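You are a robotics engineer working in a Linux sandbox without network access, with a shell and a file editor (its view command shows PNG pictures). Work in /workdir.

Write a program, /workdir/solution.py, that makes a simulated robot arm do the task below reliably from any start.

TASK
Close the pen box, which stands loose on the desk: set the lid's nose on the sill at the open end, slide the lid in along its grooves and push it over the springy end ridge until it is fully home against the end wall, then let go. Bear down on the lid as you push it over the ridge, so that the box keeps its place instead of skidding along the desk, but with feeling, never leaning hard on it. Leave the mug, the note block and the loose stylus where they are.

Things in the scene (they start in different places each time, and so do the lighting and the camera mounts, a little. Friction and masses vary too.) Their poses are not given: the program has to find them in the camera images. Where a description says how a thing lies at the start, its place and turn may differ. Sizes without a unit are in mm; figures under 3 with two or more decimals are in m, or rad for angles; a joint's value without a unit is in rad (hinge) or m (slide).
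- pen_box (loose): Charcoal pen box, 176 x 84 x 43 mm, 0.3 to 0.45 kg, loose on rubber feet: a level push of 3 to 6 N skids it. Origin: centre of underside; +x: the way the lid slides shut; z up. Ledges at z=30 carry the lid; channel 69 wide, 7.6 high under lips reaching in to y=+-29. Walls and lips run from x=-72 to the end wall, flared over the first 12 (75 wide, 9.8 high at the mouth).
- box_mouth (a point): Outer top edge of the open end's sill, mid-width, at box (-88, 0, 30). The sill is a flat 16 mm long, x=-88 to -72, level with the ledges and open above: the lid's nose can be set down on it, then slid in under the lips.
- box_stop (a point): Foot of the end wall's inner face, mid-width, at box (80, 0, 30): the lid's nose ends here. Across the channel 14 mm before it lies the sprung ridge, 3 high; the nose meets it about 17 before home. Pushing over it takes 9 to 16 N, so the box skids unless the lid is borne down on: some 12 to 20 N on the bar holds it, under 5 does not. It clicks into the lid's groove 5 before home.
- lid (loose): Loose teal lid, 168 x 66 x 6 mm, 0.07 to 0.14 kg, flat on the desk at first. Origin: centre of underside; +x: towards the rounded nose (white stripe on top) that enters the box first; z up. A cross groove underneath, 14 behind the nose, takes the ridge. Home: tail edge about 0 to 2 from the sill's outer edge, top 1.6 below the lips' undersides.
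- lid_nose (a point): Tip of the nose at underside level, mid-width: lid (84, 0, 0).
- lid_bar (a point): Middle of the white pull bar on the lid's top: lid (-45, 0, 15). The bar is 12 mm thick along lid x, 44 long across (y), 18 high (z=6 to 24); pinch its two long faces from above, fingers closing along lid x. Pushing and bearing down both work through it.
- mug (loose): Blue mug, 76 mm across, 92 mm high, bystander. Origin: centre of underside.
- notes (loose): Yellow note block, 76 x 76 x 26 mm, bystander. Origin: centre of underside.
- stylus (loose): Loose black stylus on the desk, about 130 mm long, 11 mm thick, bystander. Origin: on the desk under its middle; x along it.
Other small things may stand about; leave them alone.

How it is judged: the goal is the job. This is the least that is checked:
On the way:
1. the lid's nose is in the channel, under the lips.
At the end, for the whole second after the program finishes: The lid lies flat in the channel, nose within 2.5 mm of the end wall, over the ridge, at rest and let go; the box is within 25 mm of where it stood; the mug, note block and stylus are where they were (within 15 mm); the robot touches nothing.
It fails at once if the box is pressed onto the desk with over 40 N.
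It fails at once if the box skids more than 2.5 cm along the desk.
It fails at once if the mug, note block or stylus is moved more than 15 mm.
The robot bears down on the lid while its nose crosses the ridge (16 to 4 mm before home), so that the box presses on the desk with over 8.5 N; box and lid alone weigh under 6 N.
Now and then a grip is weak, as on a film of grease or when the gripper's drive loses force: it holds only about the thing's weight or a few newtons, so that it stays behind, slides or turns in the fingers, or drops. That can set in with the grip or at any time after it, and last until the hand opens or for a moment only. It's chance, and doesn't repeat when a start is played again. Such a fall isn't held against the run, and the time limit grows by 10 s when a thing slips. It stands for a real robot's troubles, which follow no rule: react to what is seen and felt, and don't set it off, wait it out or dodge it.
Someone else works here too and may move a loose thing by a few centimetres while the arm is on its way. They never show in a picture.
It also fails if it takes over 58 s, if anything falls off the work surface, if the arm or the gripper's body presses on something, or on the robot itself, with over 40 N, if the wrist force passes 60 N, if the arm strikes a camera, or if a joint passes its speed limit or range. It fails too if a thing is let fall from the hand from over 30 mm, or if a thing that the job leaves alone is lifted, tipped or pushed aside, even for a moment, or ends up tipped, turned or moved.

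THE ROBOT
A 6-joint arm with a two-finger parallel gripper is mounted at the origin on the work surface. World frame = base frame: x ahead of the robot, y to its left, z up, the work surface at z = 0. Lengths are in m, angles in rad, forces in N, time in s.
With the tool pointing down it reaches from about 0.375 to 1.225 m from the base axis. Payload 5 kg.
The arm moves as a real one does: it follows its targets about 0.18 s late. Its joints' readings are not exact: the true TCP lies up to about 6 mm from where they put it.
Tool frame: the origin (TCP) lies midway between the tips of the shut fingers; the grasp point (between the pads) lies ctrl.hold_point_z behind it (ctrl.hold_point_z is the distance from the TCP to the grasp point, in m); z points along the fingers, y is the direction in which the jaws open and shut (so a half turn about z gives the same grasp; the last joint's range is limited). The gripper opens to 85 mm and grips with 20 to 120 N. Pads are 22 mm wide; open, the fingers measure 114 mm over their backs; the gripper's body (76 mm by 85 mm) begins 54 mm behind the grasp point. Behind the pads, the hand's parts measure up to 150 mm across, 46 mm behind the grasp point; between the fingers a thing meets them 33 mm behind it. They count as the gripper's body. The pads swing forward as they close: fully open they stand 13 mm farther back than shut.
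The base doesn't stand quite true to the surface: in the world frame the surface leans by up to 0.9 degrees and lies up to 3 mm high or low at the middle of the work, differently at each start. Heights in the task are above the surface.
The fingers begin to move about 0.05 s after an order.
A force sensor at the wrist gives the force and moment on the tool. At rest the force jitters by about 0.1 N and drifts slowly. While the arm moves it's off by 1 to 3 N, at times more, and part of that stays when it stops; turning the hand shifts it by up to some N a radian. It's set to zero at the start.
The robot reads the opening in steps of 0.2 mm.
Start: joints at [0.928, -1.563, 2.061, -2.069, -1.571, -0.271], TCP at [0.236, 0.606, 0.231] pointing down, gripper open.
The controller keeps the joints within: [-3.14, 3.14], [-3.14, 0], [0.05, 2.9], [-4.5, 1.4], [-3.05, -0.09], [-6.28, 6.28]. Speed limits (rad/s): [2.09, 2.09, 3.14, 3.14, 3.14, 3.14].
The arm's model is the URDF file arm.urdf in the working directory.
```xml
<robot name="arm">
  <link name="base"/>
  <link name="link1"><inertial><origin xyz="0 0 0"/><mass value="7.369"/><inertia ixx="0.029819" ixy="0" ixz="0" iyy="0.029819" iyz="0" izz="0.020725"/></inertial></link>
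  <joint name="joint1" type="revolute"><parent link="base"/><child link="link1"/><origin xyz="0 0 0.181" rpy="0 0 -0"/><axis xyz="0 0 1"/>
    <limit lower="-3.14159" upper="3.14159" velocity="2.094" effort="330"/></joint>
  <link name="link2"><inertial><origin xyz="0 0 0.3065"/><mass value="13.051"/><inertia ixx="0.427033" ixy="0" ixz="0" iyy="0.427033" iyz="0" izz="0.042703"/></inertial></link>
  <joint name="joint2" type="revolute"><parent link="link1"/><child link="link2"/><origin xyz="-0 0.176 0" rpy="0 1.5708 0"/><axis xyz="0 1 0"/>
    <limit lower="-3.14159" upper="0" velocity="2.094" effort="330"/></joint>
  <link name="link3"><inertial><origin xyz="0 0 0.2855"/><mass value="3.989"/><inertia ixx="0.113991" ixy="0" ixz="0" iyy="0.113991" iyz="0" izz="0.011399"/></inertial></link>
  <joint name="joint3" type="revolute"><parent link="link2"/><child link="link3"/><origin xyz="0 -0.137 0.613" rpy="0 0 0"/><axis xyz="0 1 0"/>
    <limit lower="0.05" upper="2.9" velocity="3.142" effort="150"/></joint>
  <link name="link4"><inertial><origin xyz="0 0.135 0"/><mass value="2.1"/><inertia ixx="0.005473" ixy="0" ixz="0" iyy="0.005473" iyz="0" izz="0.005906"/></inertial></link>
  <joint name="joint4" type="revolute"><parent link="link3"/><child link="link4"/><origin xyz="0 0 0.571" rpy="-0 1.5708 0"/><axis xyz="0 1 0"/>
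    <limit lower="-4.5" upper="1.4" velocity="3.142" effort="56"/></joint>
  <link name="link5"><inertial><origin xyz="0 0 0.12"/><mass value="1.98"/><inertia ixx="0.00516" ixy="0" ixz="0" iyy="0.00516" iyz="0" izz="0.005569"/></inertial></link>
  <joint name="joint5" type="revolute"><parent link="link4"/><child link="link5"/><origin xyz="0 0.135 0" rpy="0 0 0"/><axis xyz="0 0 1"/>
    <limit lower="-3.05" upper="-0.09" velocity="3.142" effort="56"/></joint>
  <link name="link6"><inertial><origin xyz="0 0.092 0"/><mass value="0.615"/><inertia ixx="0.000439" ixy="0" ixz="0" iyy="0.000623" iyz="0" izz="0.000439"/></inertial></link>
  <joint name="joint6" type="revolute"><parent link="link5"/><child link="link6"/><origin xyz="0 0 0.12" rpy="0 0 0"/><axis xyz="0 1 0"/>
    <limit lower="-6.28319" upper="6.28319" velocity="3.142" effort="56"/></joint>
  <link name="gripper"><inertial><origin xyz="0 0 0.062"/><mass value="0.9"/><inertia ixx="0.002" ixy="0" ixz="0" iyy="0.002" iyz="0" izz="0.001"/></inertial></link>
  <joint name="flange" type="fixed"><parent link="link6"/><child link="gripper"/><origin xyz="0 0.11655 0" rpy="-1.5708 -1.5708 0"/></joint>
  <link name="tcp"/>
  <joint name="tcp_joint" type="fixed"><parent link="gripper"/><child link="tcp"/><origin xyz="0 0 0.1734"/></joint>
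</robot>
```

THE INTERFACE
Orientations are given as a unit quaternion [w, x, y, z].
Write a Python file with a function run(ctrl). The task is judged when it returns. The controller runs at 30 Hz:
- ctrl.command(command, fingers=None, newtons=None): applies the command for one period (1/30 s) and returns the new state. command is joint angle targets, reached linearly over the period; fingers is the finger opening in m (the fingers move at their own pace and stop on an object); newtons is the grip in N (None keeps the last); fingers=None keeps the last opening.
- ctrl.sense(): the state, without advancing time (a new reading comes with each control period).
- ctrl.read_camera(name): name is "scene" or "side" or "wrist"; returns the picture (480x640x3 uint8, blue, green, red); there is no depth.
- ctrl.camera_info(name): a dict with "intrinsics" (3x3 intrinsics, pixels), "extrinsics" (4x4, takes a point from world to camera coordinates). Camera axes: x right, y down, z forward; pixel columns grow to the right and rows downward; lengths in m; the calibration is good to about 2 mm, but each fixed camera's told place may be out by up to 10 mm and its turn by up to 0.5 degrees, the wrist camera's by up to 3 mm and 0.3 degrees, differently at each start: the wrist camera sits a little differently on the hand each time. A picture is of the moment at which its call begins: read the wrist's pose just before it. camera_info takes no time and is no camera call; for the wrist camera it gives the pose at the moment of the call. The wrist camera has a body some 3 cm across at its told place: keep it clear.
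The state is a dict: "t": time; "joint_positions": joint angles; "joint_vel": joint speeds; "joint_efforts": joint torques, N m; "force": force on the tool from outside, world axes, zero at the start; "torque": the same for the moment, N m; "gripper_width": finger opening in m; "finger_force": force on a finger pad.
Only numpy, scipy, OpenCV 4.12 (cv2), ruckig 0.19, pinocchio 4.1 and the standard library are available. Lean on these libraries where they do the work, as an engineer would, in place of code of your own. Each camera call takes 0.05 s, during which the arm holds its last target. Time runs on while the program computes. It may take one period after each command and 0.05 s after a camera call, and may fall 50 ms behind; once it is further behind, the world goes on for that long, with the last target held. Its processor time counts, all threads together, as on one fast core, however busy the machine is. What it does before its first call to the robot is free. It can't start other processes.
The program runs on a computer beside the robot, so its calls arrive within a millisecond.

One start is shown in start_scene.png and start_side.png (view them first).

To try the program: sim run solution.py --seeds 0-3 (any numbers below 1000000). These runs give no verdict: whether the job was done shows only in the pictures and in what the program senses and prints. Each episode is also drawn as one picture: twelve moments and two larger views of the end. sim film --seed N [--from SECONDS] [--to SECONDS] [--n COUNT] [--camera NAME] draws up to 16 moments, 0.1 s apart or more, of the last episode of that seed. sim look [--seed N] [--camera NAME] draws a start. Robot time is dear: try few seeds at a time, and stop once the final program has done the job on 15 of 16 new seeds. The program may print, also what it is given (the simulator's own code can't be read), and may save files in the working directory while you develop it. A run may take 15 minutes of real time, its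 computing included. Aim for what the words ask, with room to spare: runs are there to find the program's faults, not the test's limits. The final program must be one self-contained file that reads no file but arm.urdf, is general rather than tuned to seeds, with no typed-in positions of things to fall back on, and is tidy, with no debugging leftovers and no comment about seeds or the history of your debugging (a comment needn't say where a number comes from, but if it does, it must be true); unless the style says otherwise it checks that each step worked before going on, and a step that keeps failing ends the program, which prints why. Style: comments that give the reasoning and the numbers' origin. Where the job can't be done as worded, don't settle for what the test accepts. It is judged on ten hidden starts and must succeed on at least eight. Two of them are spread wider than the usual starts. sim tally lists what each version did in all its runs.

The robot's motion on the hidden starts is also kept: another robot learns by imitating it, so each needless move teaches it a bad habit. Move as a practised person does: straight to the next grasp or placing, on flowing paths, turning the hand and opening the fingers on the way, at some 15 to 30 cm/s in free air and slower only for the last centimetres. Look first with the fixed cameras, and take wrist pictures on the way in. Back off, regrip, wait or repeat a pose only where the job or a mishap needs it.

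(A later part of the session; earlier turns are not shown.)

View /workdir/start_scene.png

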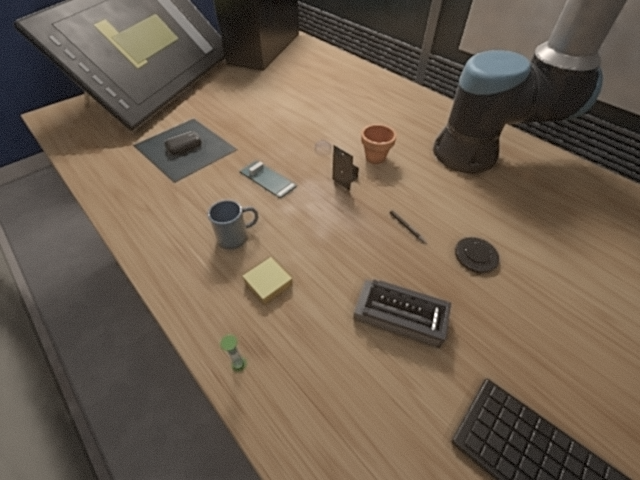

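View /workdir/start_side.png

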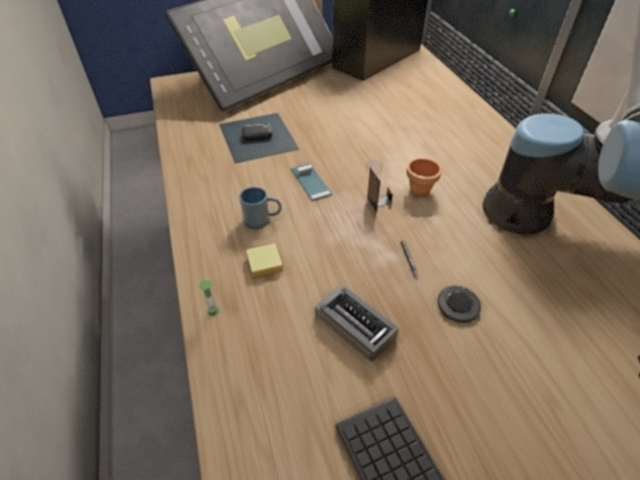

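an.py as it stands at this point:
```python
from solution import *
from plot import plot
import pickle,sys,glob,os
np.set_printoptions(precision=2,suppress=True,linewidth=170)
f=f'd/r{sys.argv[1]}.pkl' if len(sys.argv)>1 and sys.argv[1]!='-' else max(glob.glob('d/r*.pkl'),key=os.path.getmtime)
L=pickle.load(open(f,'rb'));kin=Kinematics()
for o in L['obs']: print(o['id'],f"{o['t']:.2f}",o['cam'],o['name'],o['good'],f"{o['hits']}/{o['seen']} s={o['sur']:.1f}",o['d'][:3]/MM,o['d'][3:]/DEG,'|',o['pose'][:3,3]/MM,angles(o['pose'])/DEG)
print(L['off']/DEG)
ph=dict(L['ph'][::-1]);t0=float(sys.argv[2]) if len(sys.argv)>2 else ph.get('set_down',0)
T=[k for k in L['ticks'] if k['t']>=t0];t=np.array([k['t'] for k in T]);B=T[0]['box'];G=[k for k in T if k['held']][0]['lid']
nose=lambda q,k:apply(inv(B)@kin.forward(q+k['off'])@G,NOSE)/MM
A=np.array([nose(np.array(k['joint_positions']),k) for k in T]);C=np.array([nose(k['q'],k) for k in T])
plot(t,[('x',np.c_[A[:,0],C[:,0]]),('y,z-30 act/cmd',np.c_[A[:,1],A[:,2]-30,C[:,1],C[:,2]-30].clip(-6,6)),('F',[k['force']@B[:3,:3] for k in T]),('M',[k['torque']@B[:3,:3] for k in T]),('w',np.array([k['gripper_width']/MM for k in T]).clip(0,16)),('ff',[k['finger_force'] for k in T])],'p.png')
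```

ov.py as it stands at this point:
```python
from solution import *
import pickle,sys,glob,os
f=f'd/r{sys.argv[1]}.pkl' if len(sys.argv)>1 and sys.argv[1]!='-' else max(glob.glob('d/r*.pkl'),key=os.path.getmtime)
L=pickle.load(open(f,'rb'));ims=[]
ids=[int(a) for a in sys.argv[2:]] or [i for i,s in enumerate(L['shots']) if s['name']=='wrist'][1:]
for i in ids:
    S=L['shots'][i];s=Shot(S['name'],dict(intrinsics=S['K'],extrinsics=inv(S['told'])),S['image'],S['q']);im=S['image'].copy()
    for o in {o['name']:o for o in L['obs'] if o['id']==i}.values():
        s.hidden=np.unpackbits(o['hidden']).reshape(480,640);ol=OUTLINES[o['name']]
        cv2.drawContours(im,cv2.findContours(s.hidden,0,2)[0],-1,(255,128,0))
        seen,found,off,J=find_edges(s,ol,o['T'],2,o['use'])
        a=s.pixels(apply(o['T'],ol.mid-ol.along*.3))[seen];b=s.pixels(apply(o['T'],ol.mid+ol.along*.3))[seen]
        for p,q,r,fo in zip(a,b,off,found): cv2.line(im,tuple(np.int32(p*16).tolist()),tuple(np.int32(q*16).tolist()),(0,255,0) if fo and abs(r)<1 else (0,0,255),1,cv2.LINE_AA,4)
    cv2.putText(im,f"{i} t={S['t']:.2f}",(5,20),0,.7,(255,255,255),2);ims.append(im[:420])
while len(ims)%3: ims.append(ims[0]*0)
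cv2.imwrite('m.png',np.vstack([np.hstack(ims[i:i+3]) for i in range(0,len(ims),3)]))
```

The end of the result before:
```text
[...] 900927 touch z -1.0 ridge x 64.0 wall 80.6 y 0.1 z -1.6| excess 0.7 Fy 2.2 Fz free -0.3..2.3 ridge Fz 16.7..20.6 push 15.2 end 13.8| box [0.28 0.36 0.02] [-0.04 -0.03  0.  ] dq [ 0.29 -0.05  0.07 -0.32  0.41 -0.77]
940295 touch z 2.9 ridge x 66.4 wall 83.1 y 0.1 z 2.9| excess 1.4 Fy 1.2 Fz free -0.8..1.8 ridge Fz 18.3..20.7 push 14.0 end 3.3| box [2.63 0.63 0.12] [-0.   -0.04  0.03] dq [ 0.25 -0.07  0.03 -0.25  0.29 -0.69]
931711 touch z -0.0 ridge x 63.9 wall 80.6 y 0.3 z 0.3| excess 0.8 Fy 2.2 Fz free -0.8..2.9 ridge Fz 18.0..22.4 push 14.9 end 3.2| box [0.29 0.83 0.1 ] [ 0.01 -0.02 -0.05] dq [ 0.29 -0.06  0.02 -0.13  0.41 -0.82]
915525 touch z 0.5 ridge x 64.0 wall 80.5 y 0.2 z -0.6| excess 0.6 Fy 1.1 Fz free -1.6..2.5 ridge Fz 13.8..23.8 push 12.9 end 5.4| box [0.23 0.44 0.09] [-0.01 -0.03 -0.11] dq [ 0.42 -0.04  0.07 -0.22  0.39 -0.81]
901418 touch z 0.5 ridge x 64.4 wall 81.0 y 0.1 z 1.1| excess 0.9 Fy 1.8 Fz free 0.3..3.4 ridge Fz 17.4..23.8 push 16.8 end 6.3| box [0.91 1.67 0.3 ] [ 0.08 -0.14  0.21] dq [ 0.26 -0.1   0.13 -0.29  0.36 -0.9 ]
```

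```bash
cd /workdir; python an.py 914404 | sed -n 6,28p; python ov.py 914404 8 9 10 11 12 13; cp m.png m9.png; echo; python an.py 892630 | head -34;echo; python an.py 940295 | sed -n 2,42p; python an.py 901418 5 >/dev/null; sim film --seed 15 --from 5.3 --to 9.5 --n 12 --camera side
```

View /workdir/m9.png

View /workdir/p.png

```text
3 1.73 scene box True 61/62 s=0.3 [-0.72  4.34 -6.31] [ 0.32 -0.16 -0.09] | [511.81 150.57  -0.34] [ -0.01   0.02 103.76]
4 1.84 wrist box True 55/62 s=2.6 [-6.2   1.95  2.17] [ 0.45  0.19 -0.43] | [511.01 145.76   0.34] [  0.08   0.02 103.54]
5 2.19 wrist box True 57/62 s=2.3 [ 0.43 -0.53  0.68] [ 0.44  0.59 -0.08] | [511.53 146.09   0.31] [  0.14   0.2  103.56]
6 2.54 wrist box True 58/62 s=17.7 [-2.69 -0.7  -1.24] [ 0.17 -0.87  0.03] | [510.54 143.2   -1.88] [  0.13   0.19 103.6 ]
7 2.86 scene lid True 35/36 s=0.1 [-0.32  0.06  0.14] [-0.21 -0.18  0.03] | [ 576.55 -181.15   -0.69] [  0.16   0.14 119.64]
8 2.98 wrist box True 49/62 s=0.6 [-0.04  0.37 -0.54] [ 0.1  -0.04 -0.06] | [510.29 143.37  -2.  ] [  0.15   0.16 103.55]
8 2.98 wrist lid True 36/36 s=5.4 [ 0.52 -0.06  2.67] [ 1.51 -0.81 -0.12] | [ 575.84 -181.9    -0.54] [  0.42   0.03 119.52]
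9 3.33 wrist box True 43/46 s=0.4 [ 0.06  0.19 -0.02] [ 0.4   0.13 -0.04] | [509.88 143.38  -1.86] [  0.43   0.19 103.53]
9 3.33 wrist lid True 35/36 s=1.9 [ 0.37 -0.7   1.74] [ 0.61 -0.11  0.09] | [ 576.   -181.73   -0.17] [  0.55   0.04 119.59]
10 3.67 wrist lid False 7/36 s=2.6 [ 0.4   0.3  -1.57] [ 0.04 -0.19  0.  ] | [ 576.   -181.73   -0.17] [  0.55   0.04 119.59]
11 4.06 wrist lid False 8/26 s=4.0 [ 1.16  0.15 -1.  ] [ 0.07 -0.    0.01] | [ 576.   -181.73   -0.17] [  0.55   0.04 119.59]
12 4.44 wrist lid False 6/23 s=0.8 [ 0.4  -0.12  0.99] [ 0.04  0.01 -0.  ] | [ 576.   -181.73   -0.17] [  0.55   0.04 119.59]
13 5.72 wrist box False 0/0 s=0.0 [0. 0. 0.] [0. 0. 0.] | [509.86 143.26  -1.9 ] [  0.5    0.22 103.53]
14 5.72 scene box True 59/62 s=0.2 [-0.33  0.38 -1.16] [-0.45 -0.25  0.06] | [509.87 143.27  -1.91] [  0.48   0.22 103.54]
15 5.72 side box True 58/62 s=0.9 [-0.15 -0.03 -0.16] [-1.14  0.51  0.21] | [509.83 143.4   -1.93] [  0.43   0.23 103.56]
13 5.72 wrist lid True 23/25 s=0.5 [-0.26 -0.22 -0.28] [ 0.47 -0.05 -0.22] | [ 556.55 -190.88   -0.12] [  0.55   0.06 120.3 ]
16 5.91 wrist lid True 23/25 s=0.1 [ 0.09  0.13 -0.52] [ 0.01 -0.03  0.01] | [ 556.5  -190.87   -0.25] [  0.54   0.04 120.31]
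17 6.12 wrist lid True 24/25 s=1.4 [-0.04 -0.01 -0.04] [ 0.51  0.08 -0.13] | [ 556.54 -190.87   -0.24] [  0.61   0.01 120.21]
18 6.51 wrist lid True 27/27 s=1.1 [ 0.26  0.25 -0.91] [ 0.29 -0.04 -0.05] | [ 556.44 -190.82   -0.42] [  0.65  -0.04 120.16]
19 6.86 wrist lid True 19/23 s=1.3 [ 0.05  0.33 -0.03] [ 0.02 -0.12  0.03] | [ 556.32 -191.08   -0.19] [  0.73  -0.08 120.18]
20 7.84 wrist lid True 24/25 s=2.9 [0.49 1.17 0.23] [-0.16 -0.03 -0.12] | [45.31  1.07 -7.78] [-0.05 -0.01 -0.1 ]
21 8.19 wrist lid True 24/25 s=0.5 [ 0.16  0.21 -0.34] [-0.1   0.02  0.01] | [45.38  1.16 -7.91] [-0.08 -0.   -0.09]
22 8.38 scene box True 61/62 s=0.3 [-0.22  0.59 -1.55] [-0.69 -0.23  0.02] | [509.75 143.42  -1.53] [  0.66   0.15 103.56]

0 0.00 wrist pads True 20/20 s=1.6 [-1.58  1.81 -0.87] [ 0.07  0.06 -0.02] | [-1.47 -1.38 -1.29] [ 0.04 -0.04 -0.03]
1 0.00 scene box True 60/62 s=0.4 [ -5.54   8.79 -10.25] [-0.14  0.03 -0.14] | [463.08 171.38  -0.24] [-0.03  0.02 71.71]
2 0.00 side box True 60/62 s=1.8 [-2.03 -8.12 -8.88] [-1.08  0.79  0.52] | [466.63 171.27  -0.78] [-0.13  0.11 72.  ]
1 0.00 scene lid True 33/36 s=2.3 [10.07 -7.3  13.3 ] [ 1.43 -1.55 -1.01] | [ 469.07 -154.23    0.12] [ 0.04  0.03 87.72]
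2 0.00 side lid True 33/36 s=1.8 [19.03 -7.35 22.56] [ 0.64 -1.17  0.22] | [ 469.05 -154.89    0.23] [ 0.1  -0.01 87.87]
3 1.59 scene box True 60/62 s=0.6 [ -5.6    5.72 -11.08] [-0.12  0.13 -0.16] | [467.26 171.78   0.  ] [ 0.07  0.05 71.93]
4 1.71 wrist box True 49/62 s=3.7 [-1.33  1.2  -7.07] [-0.51 -0.26 -0.39] | [467.02 172.78  -2.25] [-0.22 -0.01 71.68]
5 2.09 wrist box True 52/62 s=5.7 [-0.51 -1.01 -2.52] [-0.46 -0.73 -0.36] | [468.3 172.8  -2.6] [-0.38 -0.2  71.52]
6 2.44 wrist box True 43/62 s=7.3 [-0.49 -0.29 -5.95] [ 0.4   0.53 -0.21] | [469.56 173.64  -3.77] [-0.44 -0.08 71.38]
7 2.79 scene lid True 34/36 s=2.8 [11.26 -8.39 13.95] [ 1.86 -1.34 -0.22] | [ 469.92 -153.4    -3.21] [-0.34  0.01 87.58]
8 2.91 wrist box True 41/62 s=13.8 [-1.72  0.84 -2.22] [-0.93 -0.37  0.09] | [467.32 173.84  -5.55] [-0.46 -0.15 71.33]
8 2.91 wrist lid True 34/36 s=3.8 [-0.05  1.49  3.28] [-0.12  0.6   0.32] | [ 465.59 -154.32   -4.39] [-0.42  0.17 87.88]
9 3.26 wrist lid True 32/36 s=3.5 [1.74 0.13 2.95] [-0.01  0.31  0.05] | [ 465.41 -152.87   -3.13] [-0.39  0.35 87.94]
10 3.61 wrist lid True 33/36 s=3.6 [-0.62 -0.   -2.03] [-0.75 -0.14  0.09] | [ 465.46 -153.43   -4.16] [-0.53  0.23 88.  ]
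11 3.99 wrist lid True 24/27 s=3.8 [ 0.36  0.98 -0.88] [-0.31 -0.02 -0.  ] | [ 465.06 -153.67   -3.73] [-0.48  0.21 87.96]
12 5.28 wrist lid True 22/25 s=4.5 [-0.08 -0.15  2.41] [-0.16 -0.09 -0.09] | [45.01  0.4  -6.55] [-0.02 -0.03 -0.07]
13 5.62 wrist lid True 25/25 s=1.5 [-0.14 -0.39  0.2 ] [ 0.14 -0.02  0.05] | [44.95  0.17 -6.49] [ 0.01 -0.03 -0.02]
14 5.81 scene box True 60/62 s=0.5 [-4.65  5.21 -8.69] [ 0.12 -0.13  0.05] | [466.11 174.11  -5.43] [-0.52  0.02 71.34]
15 6.03 scene box True 59/62 s=0.4 [-4.4   5.   -8.94] [ 0.06 -0.18  0.08] | [466.1  174.16  -5.43] [-0.52  0.02 71.35]
16 6.64 scene box True 59/62 s=0.4 [-2.83  2.14 -4.61] [-0.51  0.1   0.1 ] | [466.07 174.2   -5.46] [-0.53  0.02 71.36]
17 6.64 wrist lid True 24/25 s=0.4 [-0.1  -0.18  0.15] [0.12 0.01 0.03] | [44.91  0.09 -6.46] [ 0.04 -0.02  0.01]
18 8.28 wrist lid True 18/19 s=0.2 [-0.05 -0.13  0.15] [ 0.09  0.02 -0.  ] | [44.9   0.03 -6.41] [ 0.06 -0.01  0.  ]
19 8.99 wrist lid True 15/15 s=0.1 [-0.04 -0.07  0.07] [0.08 0.02 0.  ] | [44.89 -0.01 -6.39] [0.08 0.   0.01]
20 13.61 wrist box False 13/22 s=4.2 [-0.23  1.89  0.82] [ 0.21 -0.18  0.3 ] | [466.07 174.19  -5.47] [-0.53  0.01 71.36]
20 13.61 wrist lid True 10/10 s=7.4 [ 0.   -0.39  2.58] [-0.1  -0.33 -0.17] | [464.87 173.64  25.04] [-0.49 -0.13 71.2 ]
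21 13.61 wrist box True 19/22 s=5.4 [3.25 1.63 0.41] [-0.17  0.    0.3 ] | [464.61 177.57  -4.83] [-0.44 -0.14 71.69]
21 13.61 wrist lid True 10/10 s=1.9 [-0.32 -0.28  1.17] [-0.02 -0.12 -0.03] | [464.24 173.47  25.4 ] [-0.44 -0.2  71.21]
[ 0.39 -0.04 -0.16  0.07  0.4  -0.78]

1 0.00 scene box True 60/62 s=0.6 [ 1.39 -3.3  -8.5 ] [ 0.41 -0.27 -0.12] | [523.5  237.67  -0.25] [ 0.04  0.02 96.17]
2 0.00 side box True 61/62 s=2.3 [-4.38 12.46  5.31] [1.14 0.56 0.25] | [518.13 235.12  -0.26] [ 0.14  0.07 96.38]
1 0.00 scene lid True 34/36 s=2.3 [ 17.06 -10.16  19.89] [ 1.08 -1.32 -0.95] | [ 556.51 -272.98    0.33] [ 0.21  0.03 87.07]
2 0.00 side lid True 28/36 s=3.3 [ 9.49 -0.92  3.67] [ 0.49 -2.66 -0.05] | [ 556.51 -272.56   -0.69] [ 0.25 -0.21 87.02]
3 1.54 scene box True 60/62 s=0.5 [-0.4   5.68 -9.09] [ 0.41  0.11 -0.  ] | [519.73 234.98   1.15] [ 0.25 -0.21 96.35]
4 1.66 wrist box True 55/62 s=1.7 [ 4.87  2.1  -1.11] [0.   0.44 0.2 ] | [517.95 238.53   0.33] [ 0.24 -0.06 96.42]
5 2.01 wrist box True 56/62 s=0.8 [-0.1  -0.27 -0.38] [ 0.17  0.44 -0.06] | [518.23 238.7   -0.02] [ 0.26  0.07 96.41]
6 2.36 wrist box True 53/62 s=2.5 [-0.88 -0.13 -1.44] [ 0.5  -0.17 -0.09] | [517.94 238.31  -0.89] [ 0.3   0.08 96.34]
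7 2.74 wrist box True 54/62 s=3.5 [ 0.61 -0.57  0.  ] [ 0.24  0.69 -0.  ] | [518.68 238.35  -0.71] [ 0.3   0.23 96.39]
8 3.16 wrist box True 36/43 s=0.5 [-0.7  -0.21  0.63] [-0.06 -0.18 -0.  ] | [518.52 238.27  -0.86] [ 0.29  0.22 96.41]
9 3.34 scene lid True 34/36 s=2.5 [ 17.16 -10.11  19.07] [ 0.86 -1.54  0.03] | [ 556.73 -266.87    0.89] [ 0.29  0.2  87.04]
10 3.46 wrist lid True 35/36 s=2.3 [-2.92  2.73 -1.81] [0.15 0.03 0.27] | [ 554.21 -268.99   -0.09] [ 0.33  0.09 87.33]
11 3.81 wrist lid True 32/36 s=0.7 [ 0.1   0.1  -0.38] [ 0.02 -0.09  0.11] | [ 554.25 -268.91   -0.02] [ 0.34  0.08 87.41]
12 4.16 wrist lid False 3/36 s=4.5 [ 1.02 -0.34  2.79] [-0.08  0.05  0.01] | [ 554.25 -268.91   -0.02] [ 0.34  0.08 87.41]
13 4.54 wrist lid True 29/29 s=1.4 [ 0.02 -0.04 -0.27] [-0.72 -0.14  0.03] | [ 563.38 -254.25   -0.23] [ 0.14  0.04 87.44]
14 5.83 wrist lid True 21/25 s=4.9 [-0.04 -0.26 -2.42] [ 0.13  0.14 -0.05] | [ 44.91  -0.38 -10.01] [ 0.05  0.05 -0.04]
15 7.17 wrist box False 0/0 s=0.0 [0. 0. 0.] [0. 0. 0.] | [518.52 238.67  -0.28] [ 0.19  0.07 96.43]
16 7.17 scene box True 60/62 s=0.3 [-0.83  4.86 -7.41] [ 0.23  0.2  -0.15] | [518.51 238.63  -0.28] [ 0.2   0.07 96.33]
17 7.17 side box True 61/62 s=0.4 [-1.04  1.03 -0.66] [0.49 0.44 0.13] | [518.36 238.49  -0.29] [ 0.22  0.07 96.4 ]
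15 7.17 wrist lid True 26/27 s=1.3 [-0.28  0.2   1.34] [ 0.17 -0.06 -0.29] | [ 563.81 -247.81    0.46] [ 0.21  0.09 87.84]
18 7.36 wrist lid True 26/27 s=6.0 [0.01 0.26 0.35] [-0.33  0.12 -0.3 ] | [ 563.61 -247.82    0.52] [ 0.18  0.09 87.59]
19 7.58 wrist lid True 27/27 s=2.1 [-0.01  0.07  0.21] [-0.45  0.1  -0.12] | [ 563.54 -247.86    0.52] [ 0.12  0.09 87.49]
20 7.92 wrist lid True 25/26 s=0.9 [ 0.04  0.02 -0.29] [-0.18  0.08 -0.07] | [ 563.5  -247.81    0.38] [ 0.08  0.07 87.45]
21 9.11 wrist lid True 23/25 s=0.9 [ 0.03 -0.35  0.42] [ 0.05  0.01 -0.2 ] | [45.03 -0.2  -7.82] [ 0.03  0.01 -0.16]
22 9.46 wrist lid True 23/25 s=0.1 [ 0.03  0.03 -0.16] [ 0.09 -0.03  0.01] | [45.04 -0.19 -7.91] [ 0.05 -0.01 -0.15]
23 9.74 scene box True 60/62 s=0.3 [-0.36  3.42 -5.79] [0.03 0.28 0.12] | [518.38 238.48  -0.53] [ 0.11  0.11 96.44]
24 10.12 wrist lid True 23/25 s=0.3 [ 0.05  0.02 -0.12] [-0.06 -0.05  0.06] | [45.06 -0.2  -7.95] [ 0.03 -0.03 -0.09]
25 10.44 scene box True 60/62 s=0.2 [-0.43  2.47 -4.25] [-0.02  0.32  0.11] | [518.4  238.5   -0.53] [ 0.12  0.12 96.48]
26 11.06 scene box True 55/62 s=0.3 [-0.49  4.21 -6.61] [ 0.19 -0.05 -0.13] | [518.41 238.55  -0.53] [ 0.12  0.12 96.43]
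27 11.06 wrist lid True 24/25 s=0.2 [ 0.02  0.06 -0.07] [-0.05  0.01 -0.05] | [45.06 -0.17 -7.98] [ 0.02 -0.03 -0.14]
28 12.62 wrist lid True 17/19 s=27.2 [ 0.04  0.13 -1.98] [0.38 0.54 0.  ] | [44.9  -0.33 -8.73] [ 0.09  0.13 -0.13]
29 13.34 wrist lid True 14/15 s=10.6 [ 0.14  0.08 -1.33] [0.33 0.22 0.06] | [44.86 -0.45 -9.22] [ 0.15  0.19 -0.08]
30 17.99 wrist box True 23/24 s=1.9 [2.81 0.4  0.32] [-0.24 -0.    0.03] | [517.57 241.21  -0.48] [ 0.11  0.1  96.47]
30 17.99 wrist lid True 10/10 s=0.5 [-0.35 -0.12  0.56] [ 0.02 -0.09 -0.11] | [518.26 237.56  29.62] [ 0.12  0.07 96.34]
[ 0.25 -0.07  0.03 -0.25  0.29 -0.69]
picture: /workdir/pics/part_0_15.png
```

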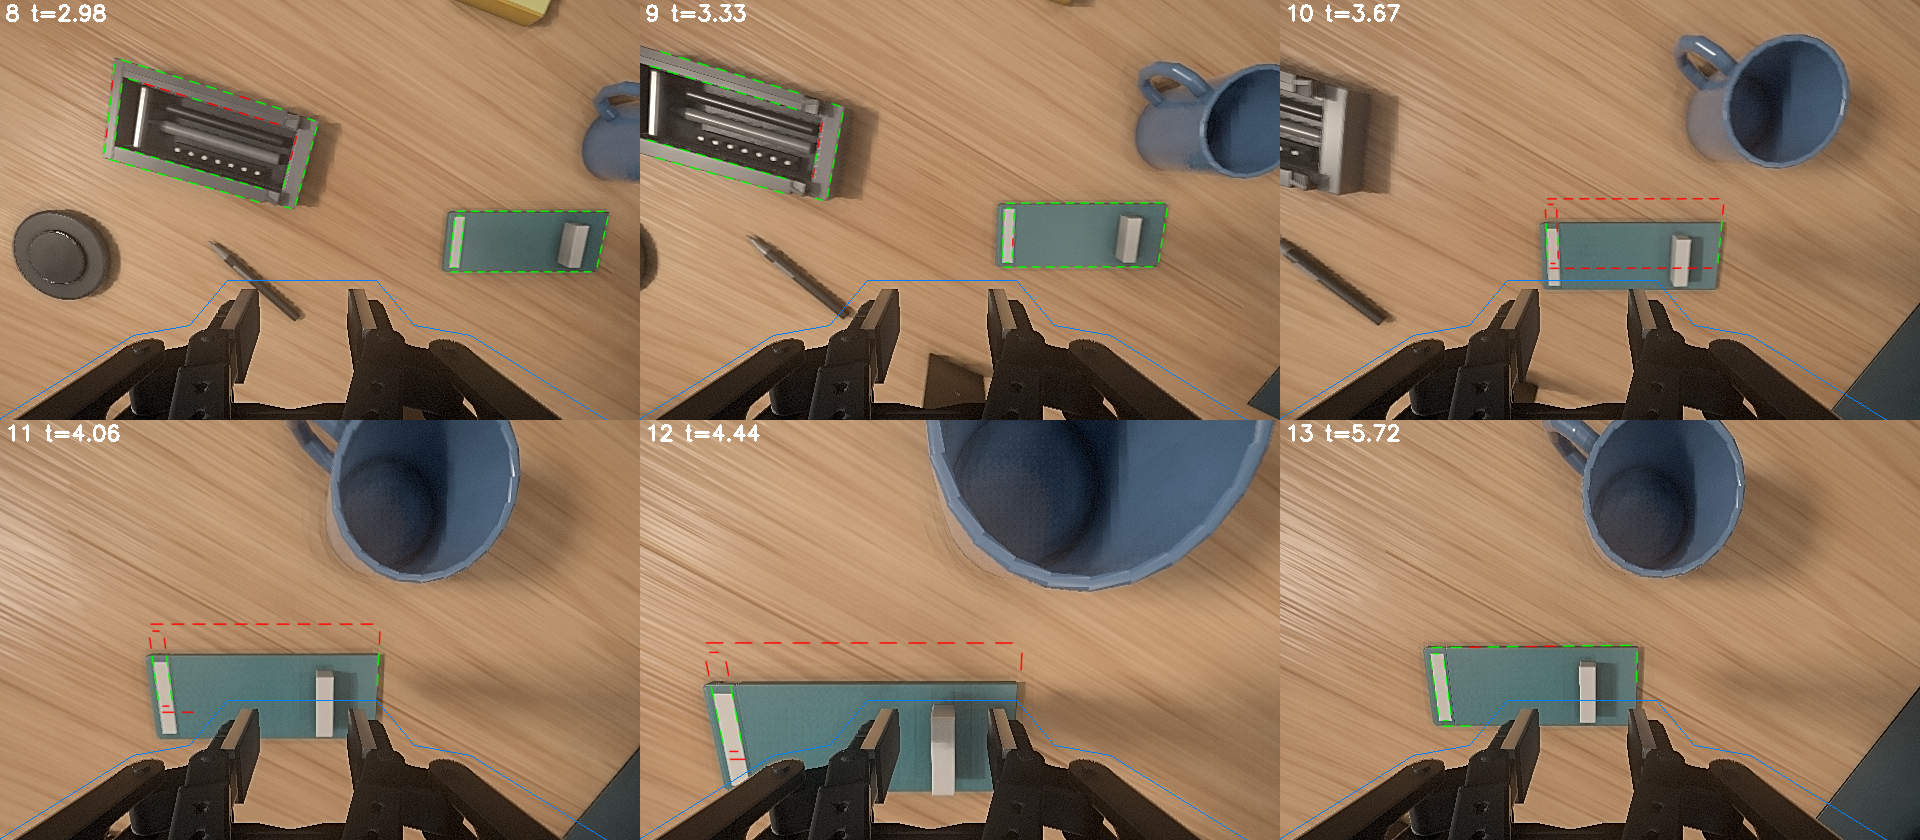

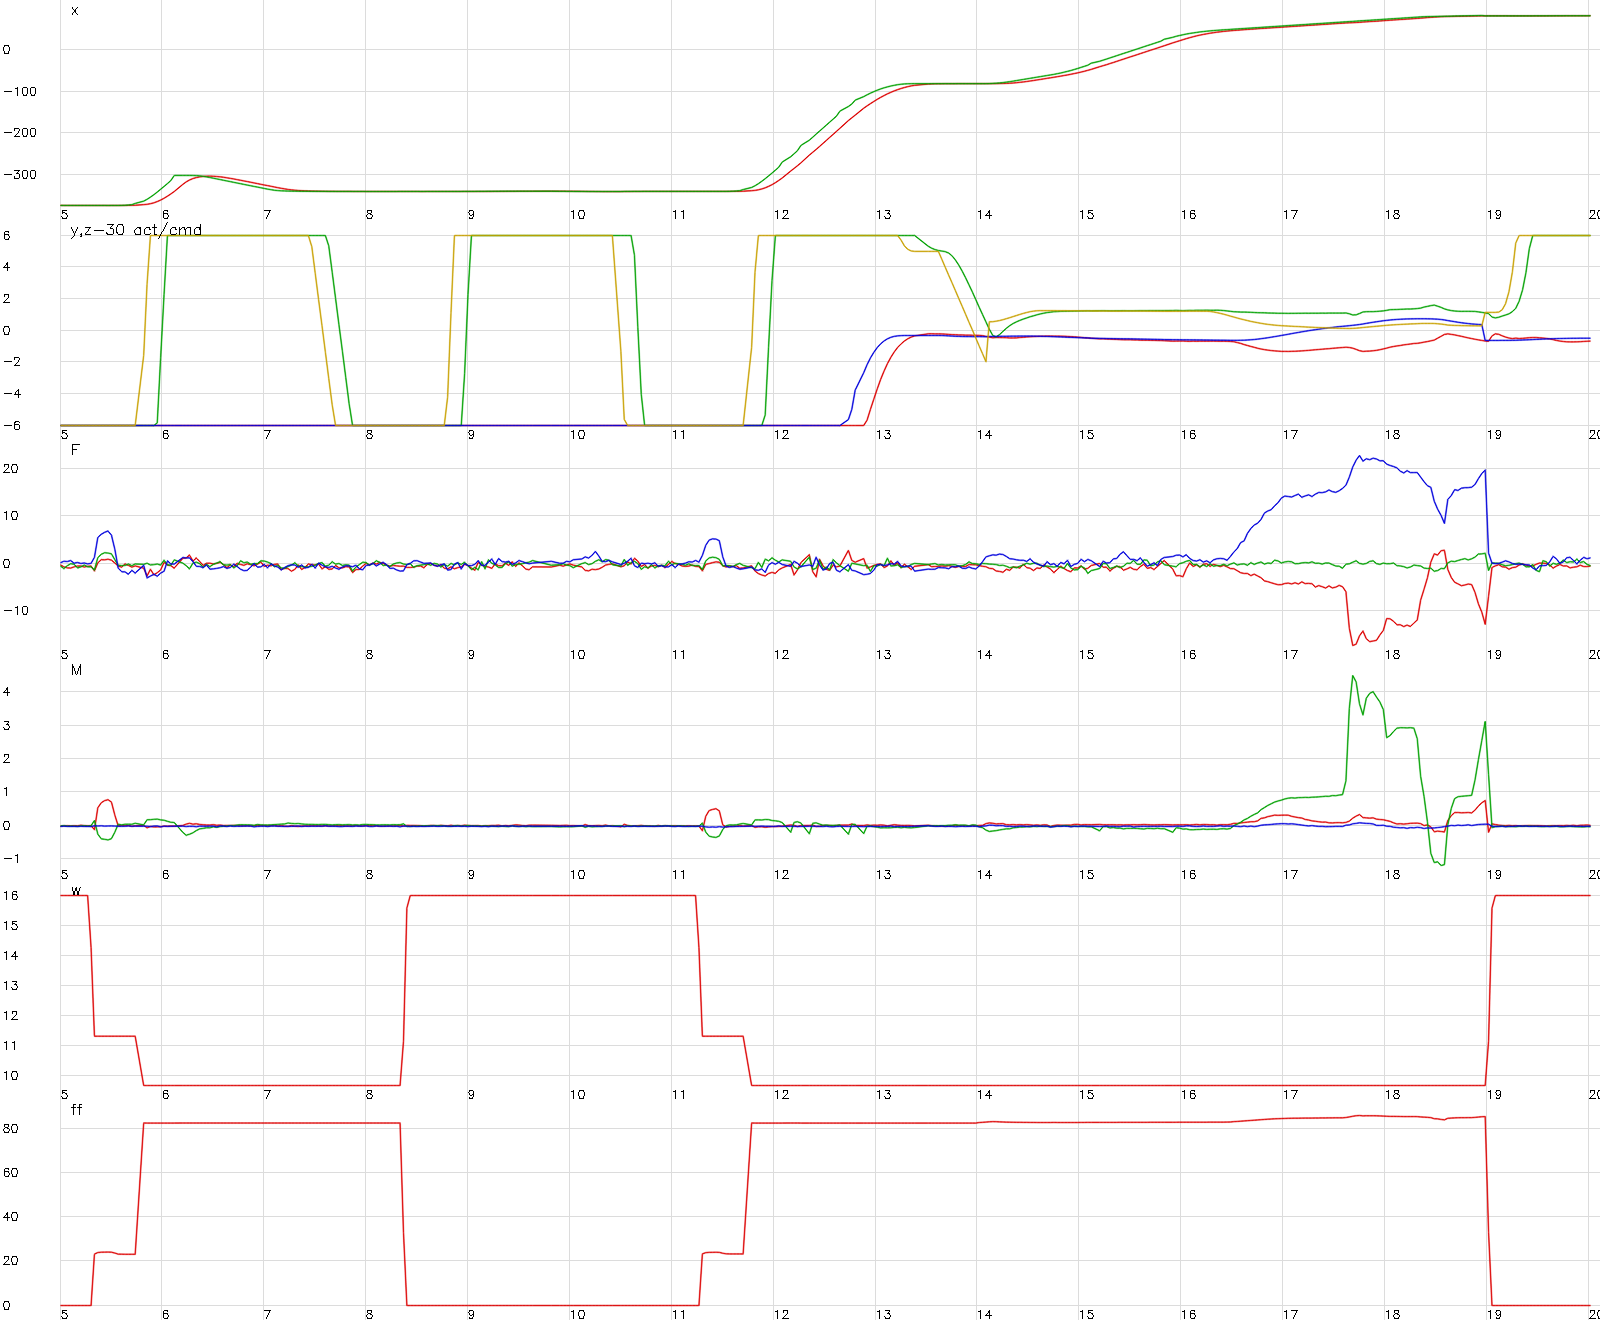

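```bash
cd /workdir; python an.py 901418 | sed -n 14,24p; python - <<'E'
import pickle,cv2,numpy as np
L=pickle.load(open('d/r901418.pkl','rb'));a=[s['image'][180:420] for s in L['shots'] if s['name']=='wrist' and 5.4<s['t']<6.3]
print(len(a))
L=pickle.load(open('d/r940295.pkl','rb'));b=[L['shots'][i]['image'][180:420] for i in (27,28)]
cv2.imwrite('m9.png',np.vstack([np.hstack(a[-2:]),np.hstack(b)]))
E
python ov.py 892630 4 5 6 8 20 21
```

View /workdir/m9.png

View /workdir/m.png

```text
11 4.10 wrist lid True 29/36 s=3.4 [-0.17 -0.24  0.04] [ 0.53 -0.39  0.17] | [ 521.1  -272.61   -4.16] [ 0.24 -0.5  79.85]
12 4.48 wrist lid True 21/27 s=1.7 [-0.2  -0.57  0.24] [-0.25  0.02  0.01] | [ 521.35 -272.58   -4.57] [ 0.1  -0.5  79.89]
13 5.73 wrist lid True 23/25 s=3.6 [-0.07  0.15 -0.01] [ 0.3  -0.25  0.41] | [44.95  0.14 -8.21] [ 0.11 -0.13  0.32]
15 9.63 wrist box False 0/0 s=0.0 [0. 0. 0.] [0. 0. 0.] | [585.37 181.52  -0.9 ] [ 0.11 -0.42 76.29]
16 9.63 scene box True 56/62 s=0.9 [-2.53  2.87 -5.85] [-1.03  0.69  0.1 ] | [585.15 181.27  -0.92] [ 0.08 -0.41 76.34]
17 9.63 side box True 50/62 s=2.6 [-13.     1.65 -19.3 ] [ 0.22  1.68 -0.42] | [585.19 181.09  -0.99] [ 0.09 -0.4  76.15]
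15 9.63 wrist lid True 28/28 s=0.5 [ 0.02 -0.04  0.59] [ 0.37 -0.04  0.03] | [ 522.82 -238.53   -3.96] [ 0.12 -0.43 80.03]
18 9.82 wrist lid True 28/28 s=0.6 [-0.08 -0.07  0.07] [ 0.13  0.02 -0.11] | [ 522.85 -238.59   -3.92] [ 0.14 -0.43 79.94]
19 10.03 wrist lid True 28/28 s=0.7 [-0.17 -0.   -0.18] [ 0.2   0.04 -0.06] | [ 522.88 -238.69   -3.93] [ 0.17 -0.44 79.9 ]
20 10.42 wrist lid True 19/28 s=3.8 [ 0.28 -0.32 -0.43] [ 0.51 -0.02  0.02] | [ 523.12 -238.37   -4.15] [ 0.19 -0.46 79.91]
21 11.70 wrist lid True 21/25 s=0.5 [ 0.04 -0.63 -0.  ] [ 0.12 -0.04 -0.06] | [45.03 -0.5  -8.18] [ 0.05 -0.02 -0.04]
2
```

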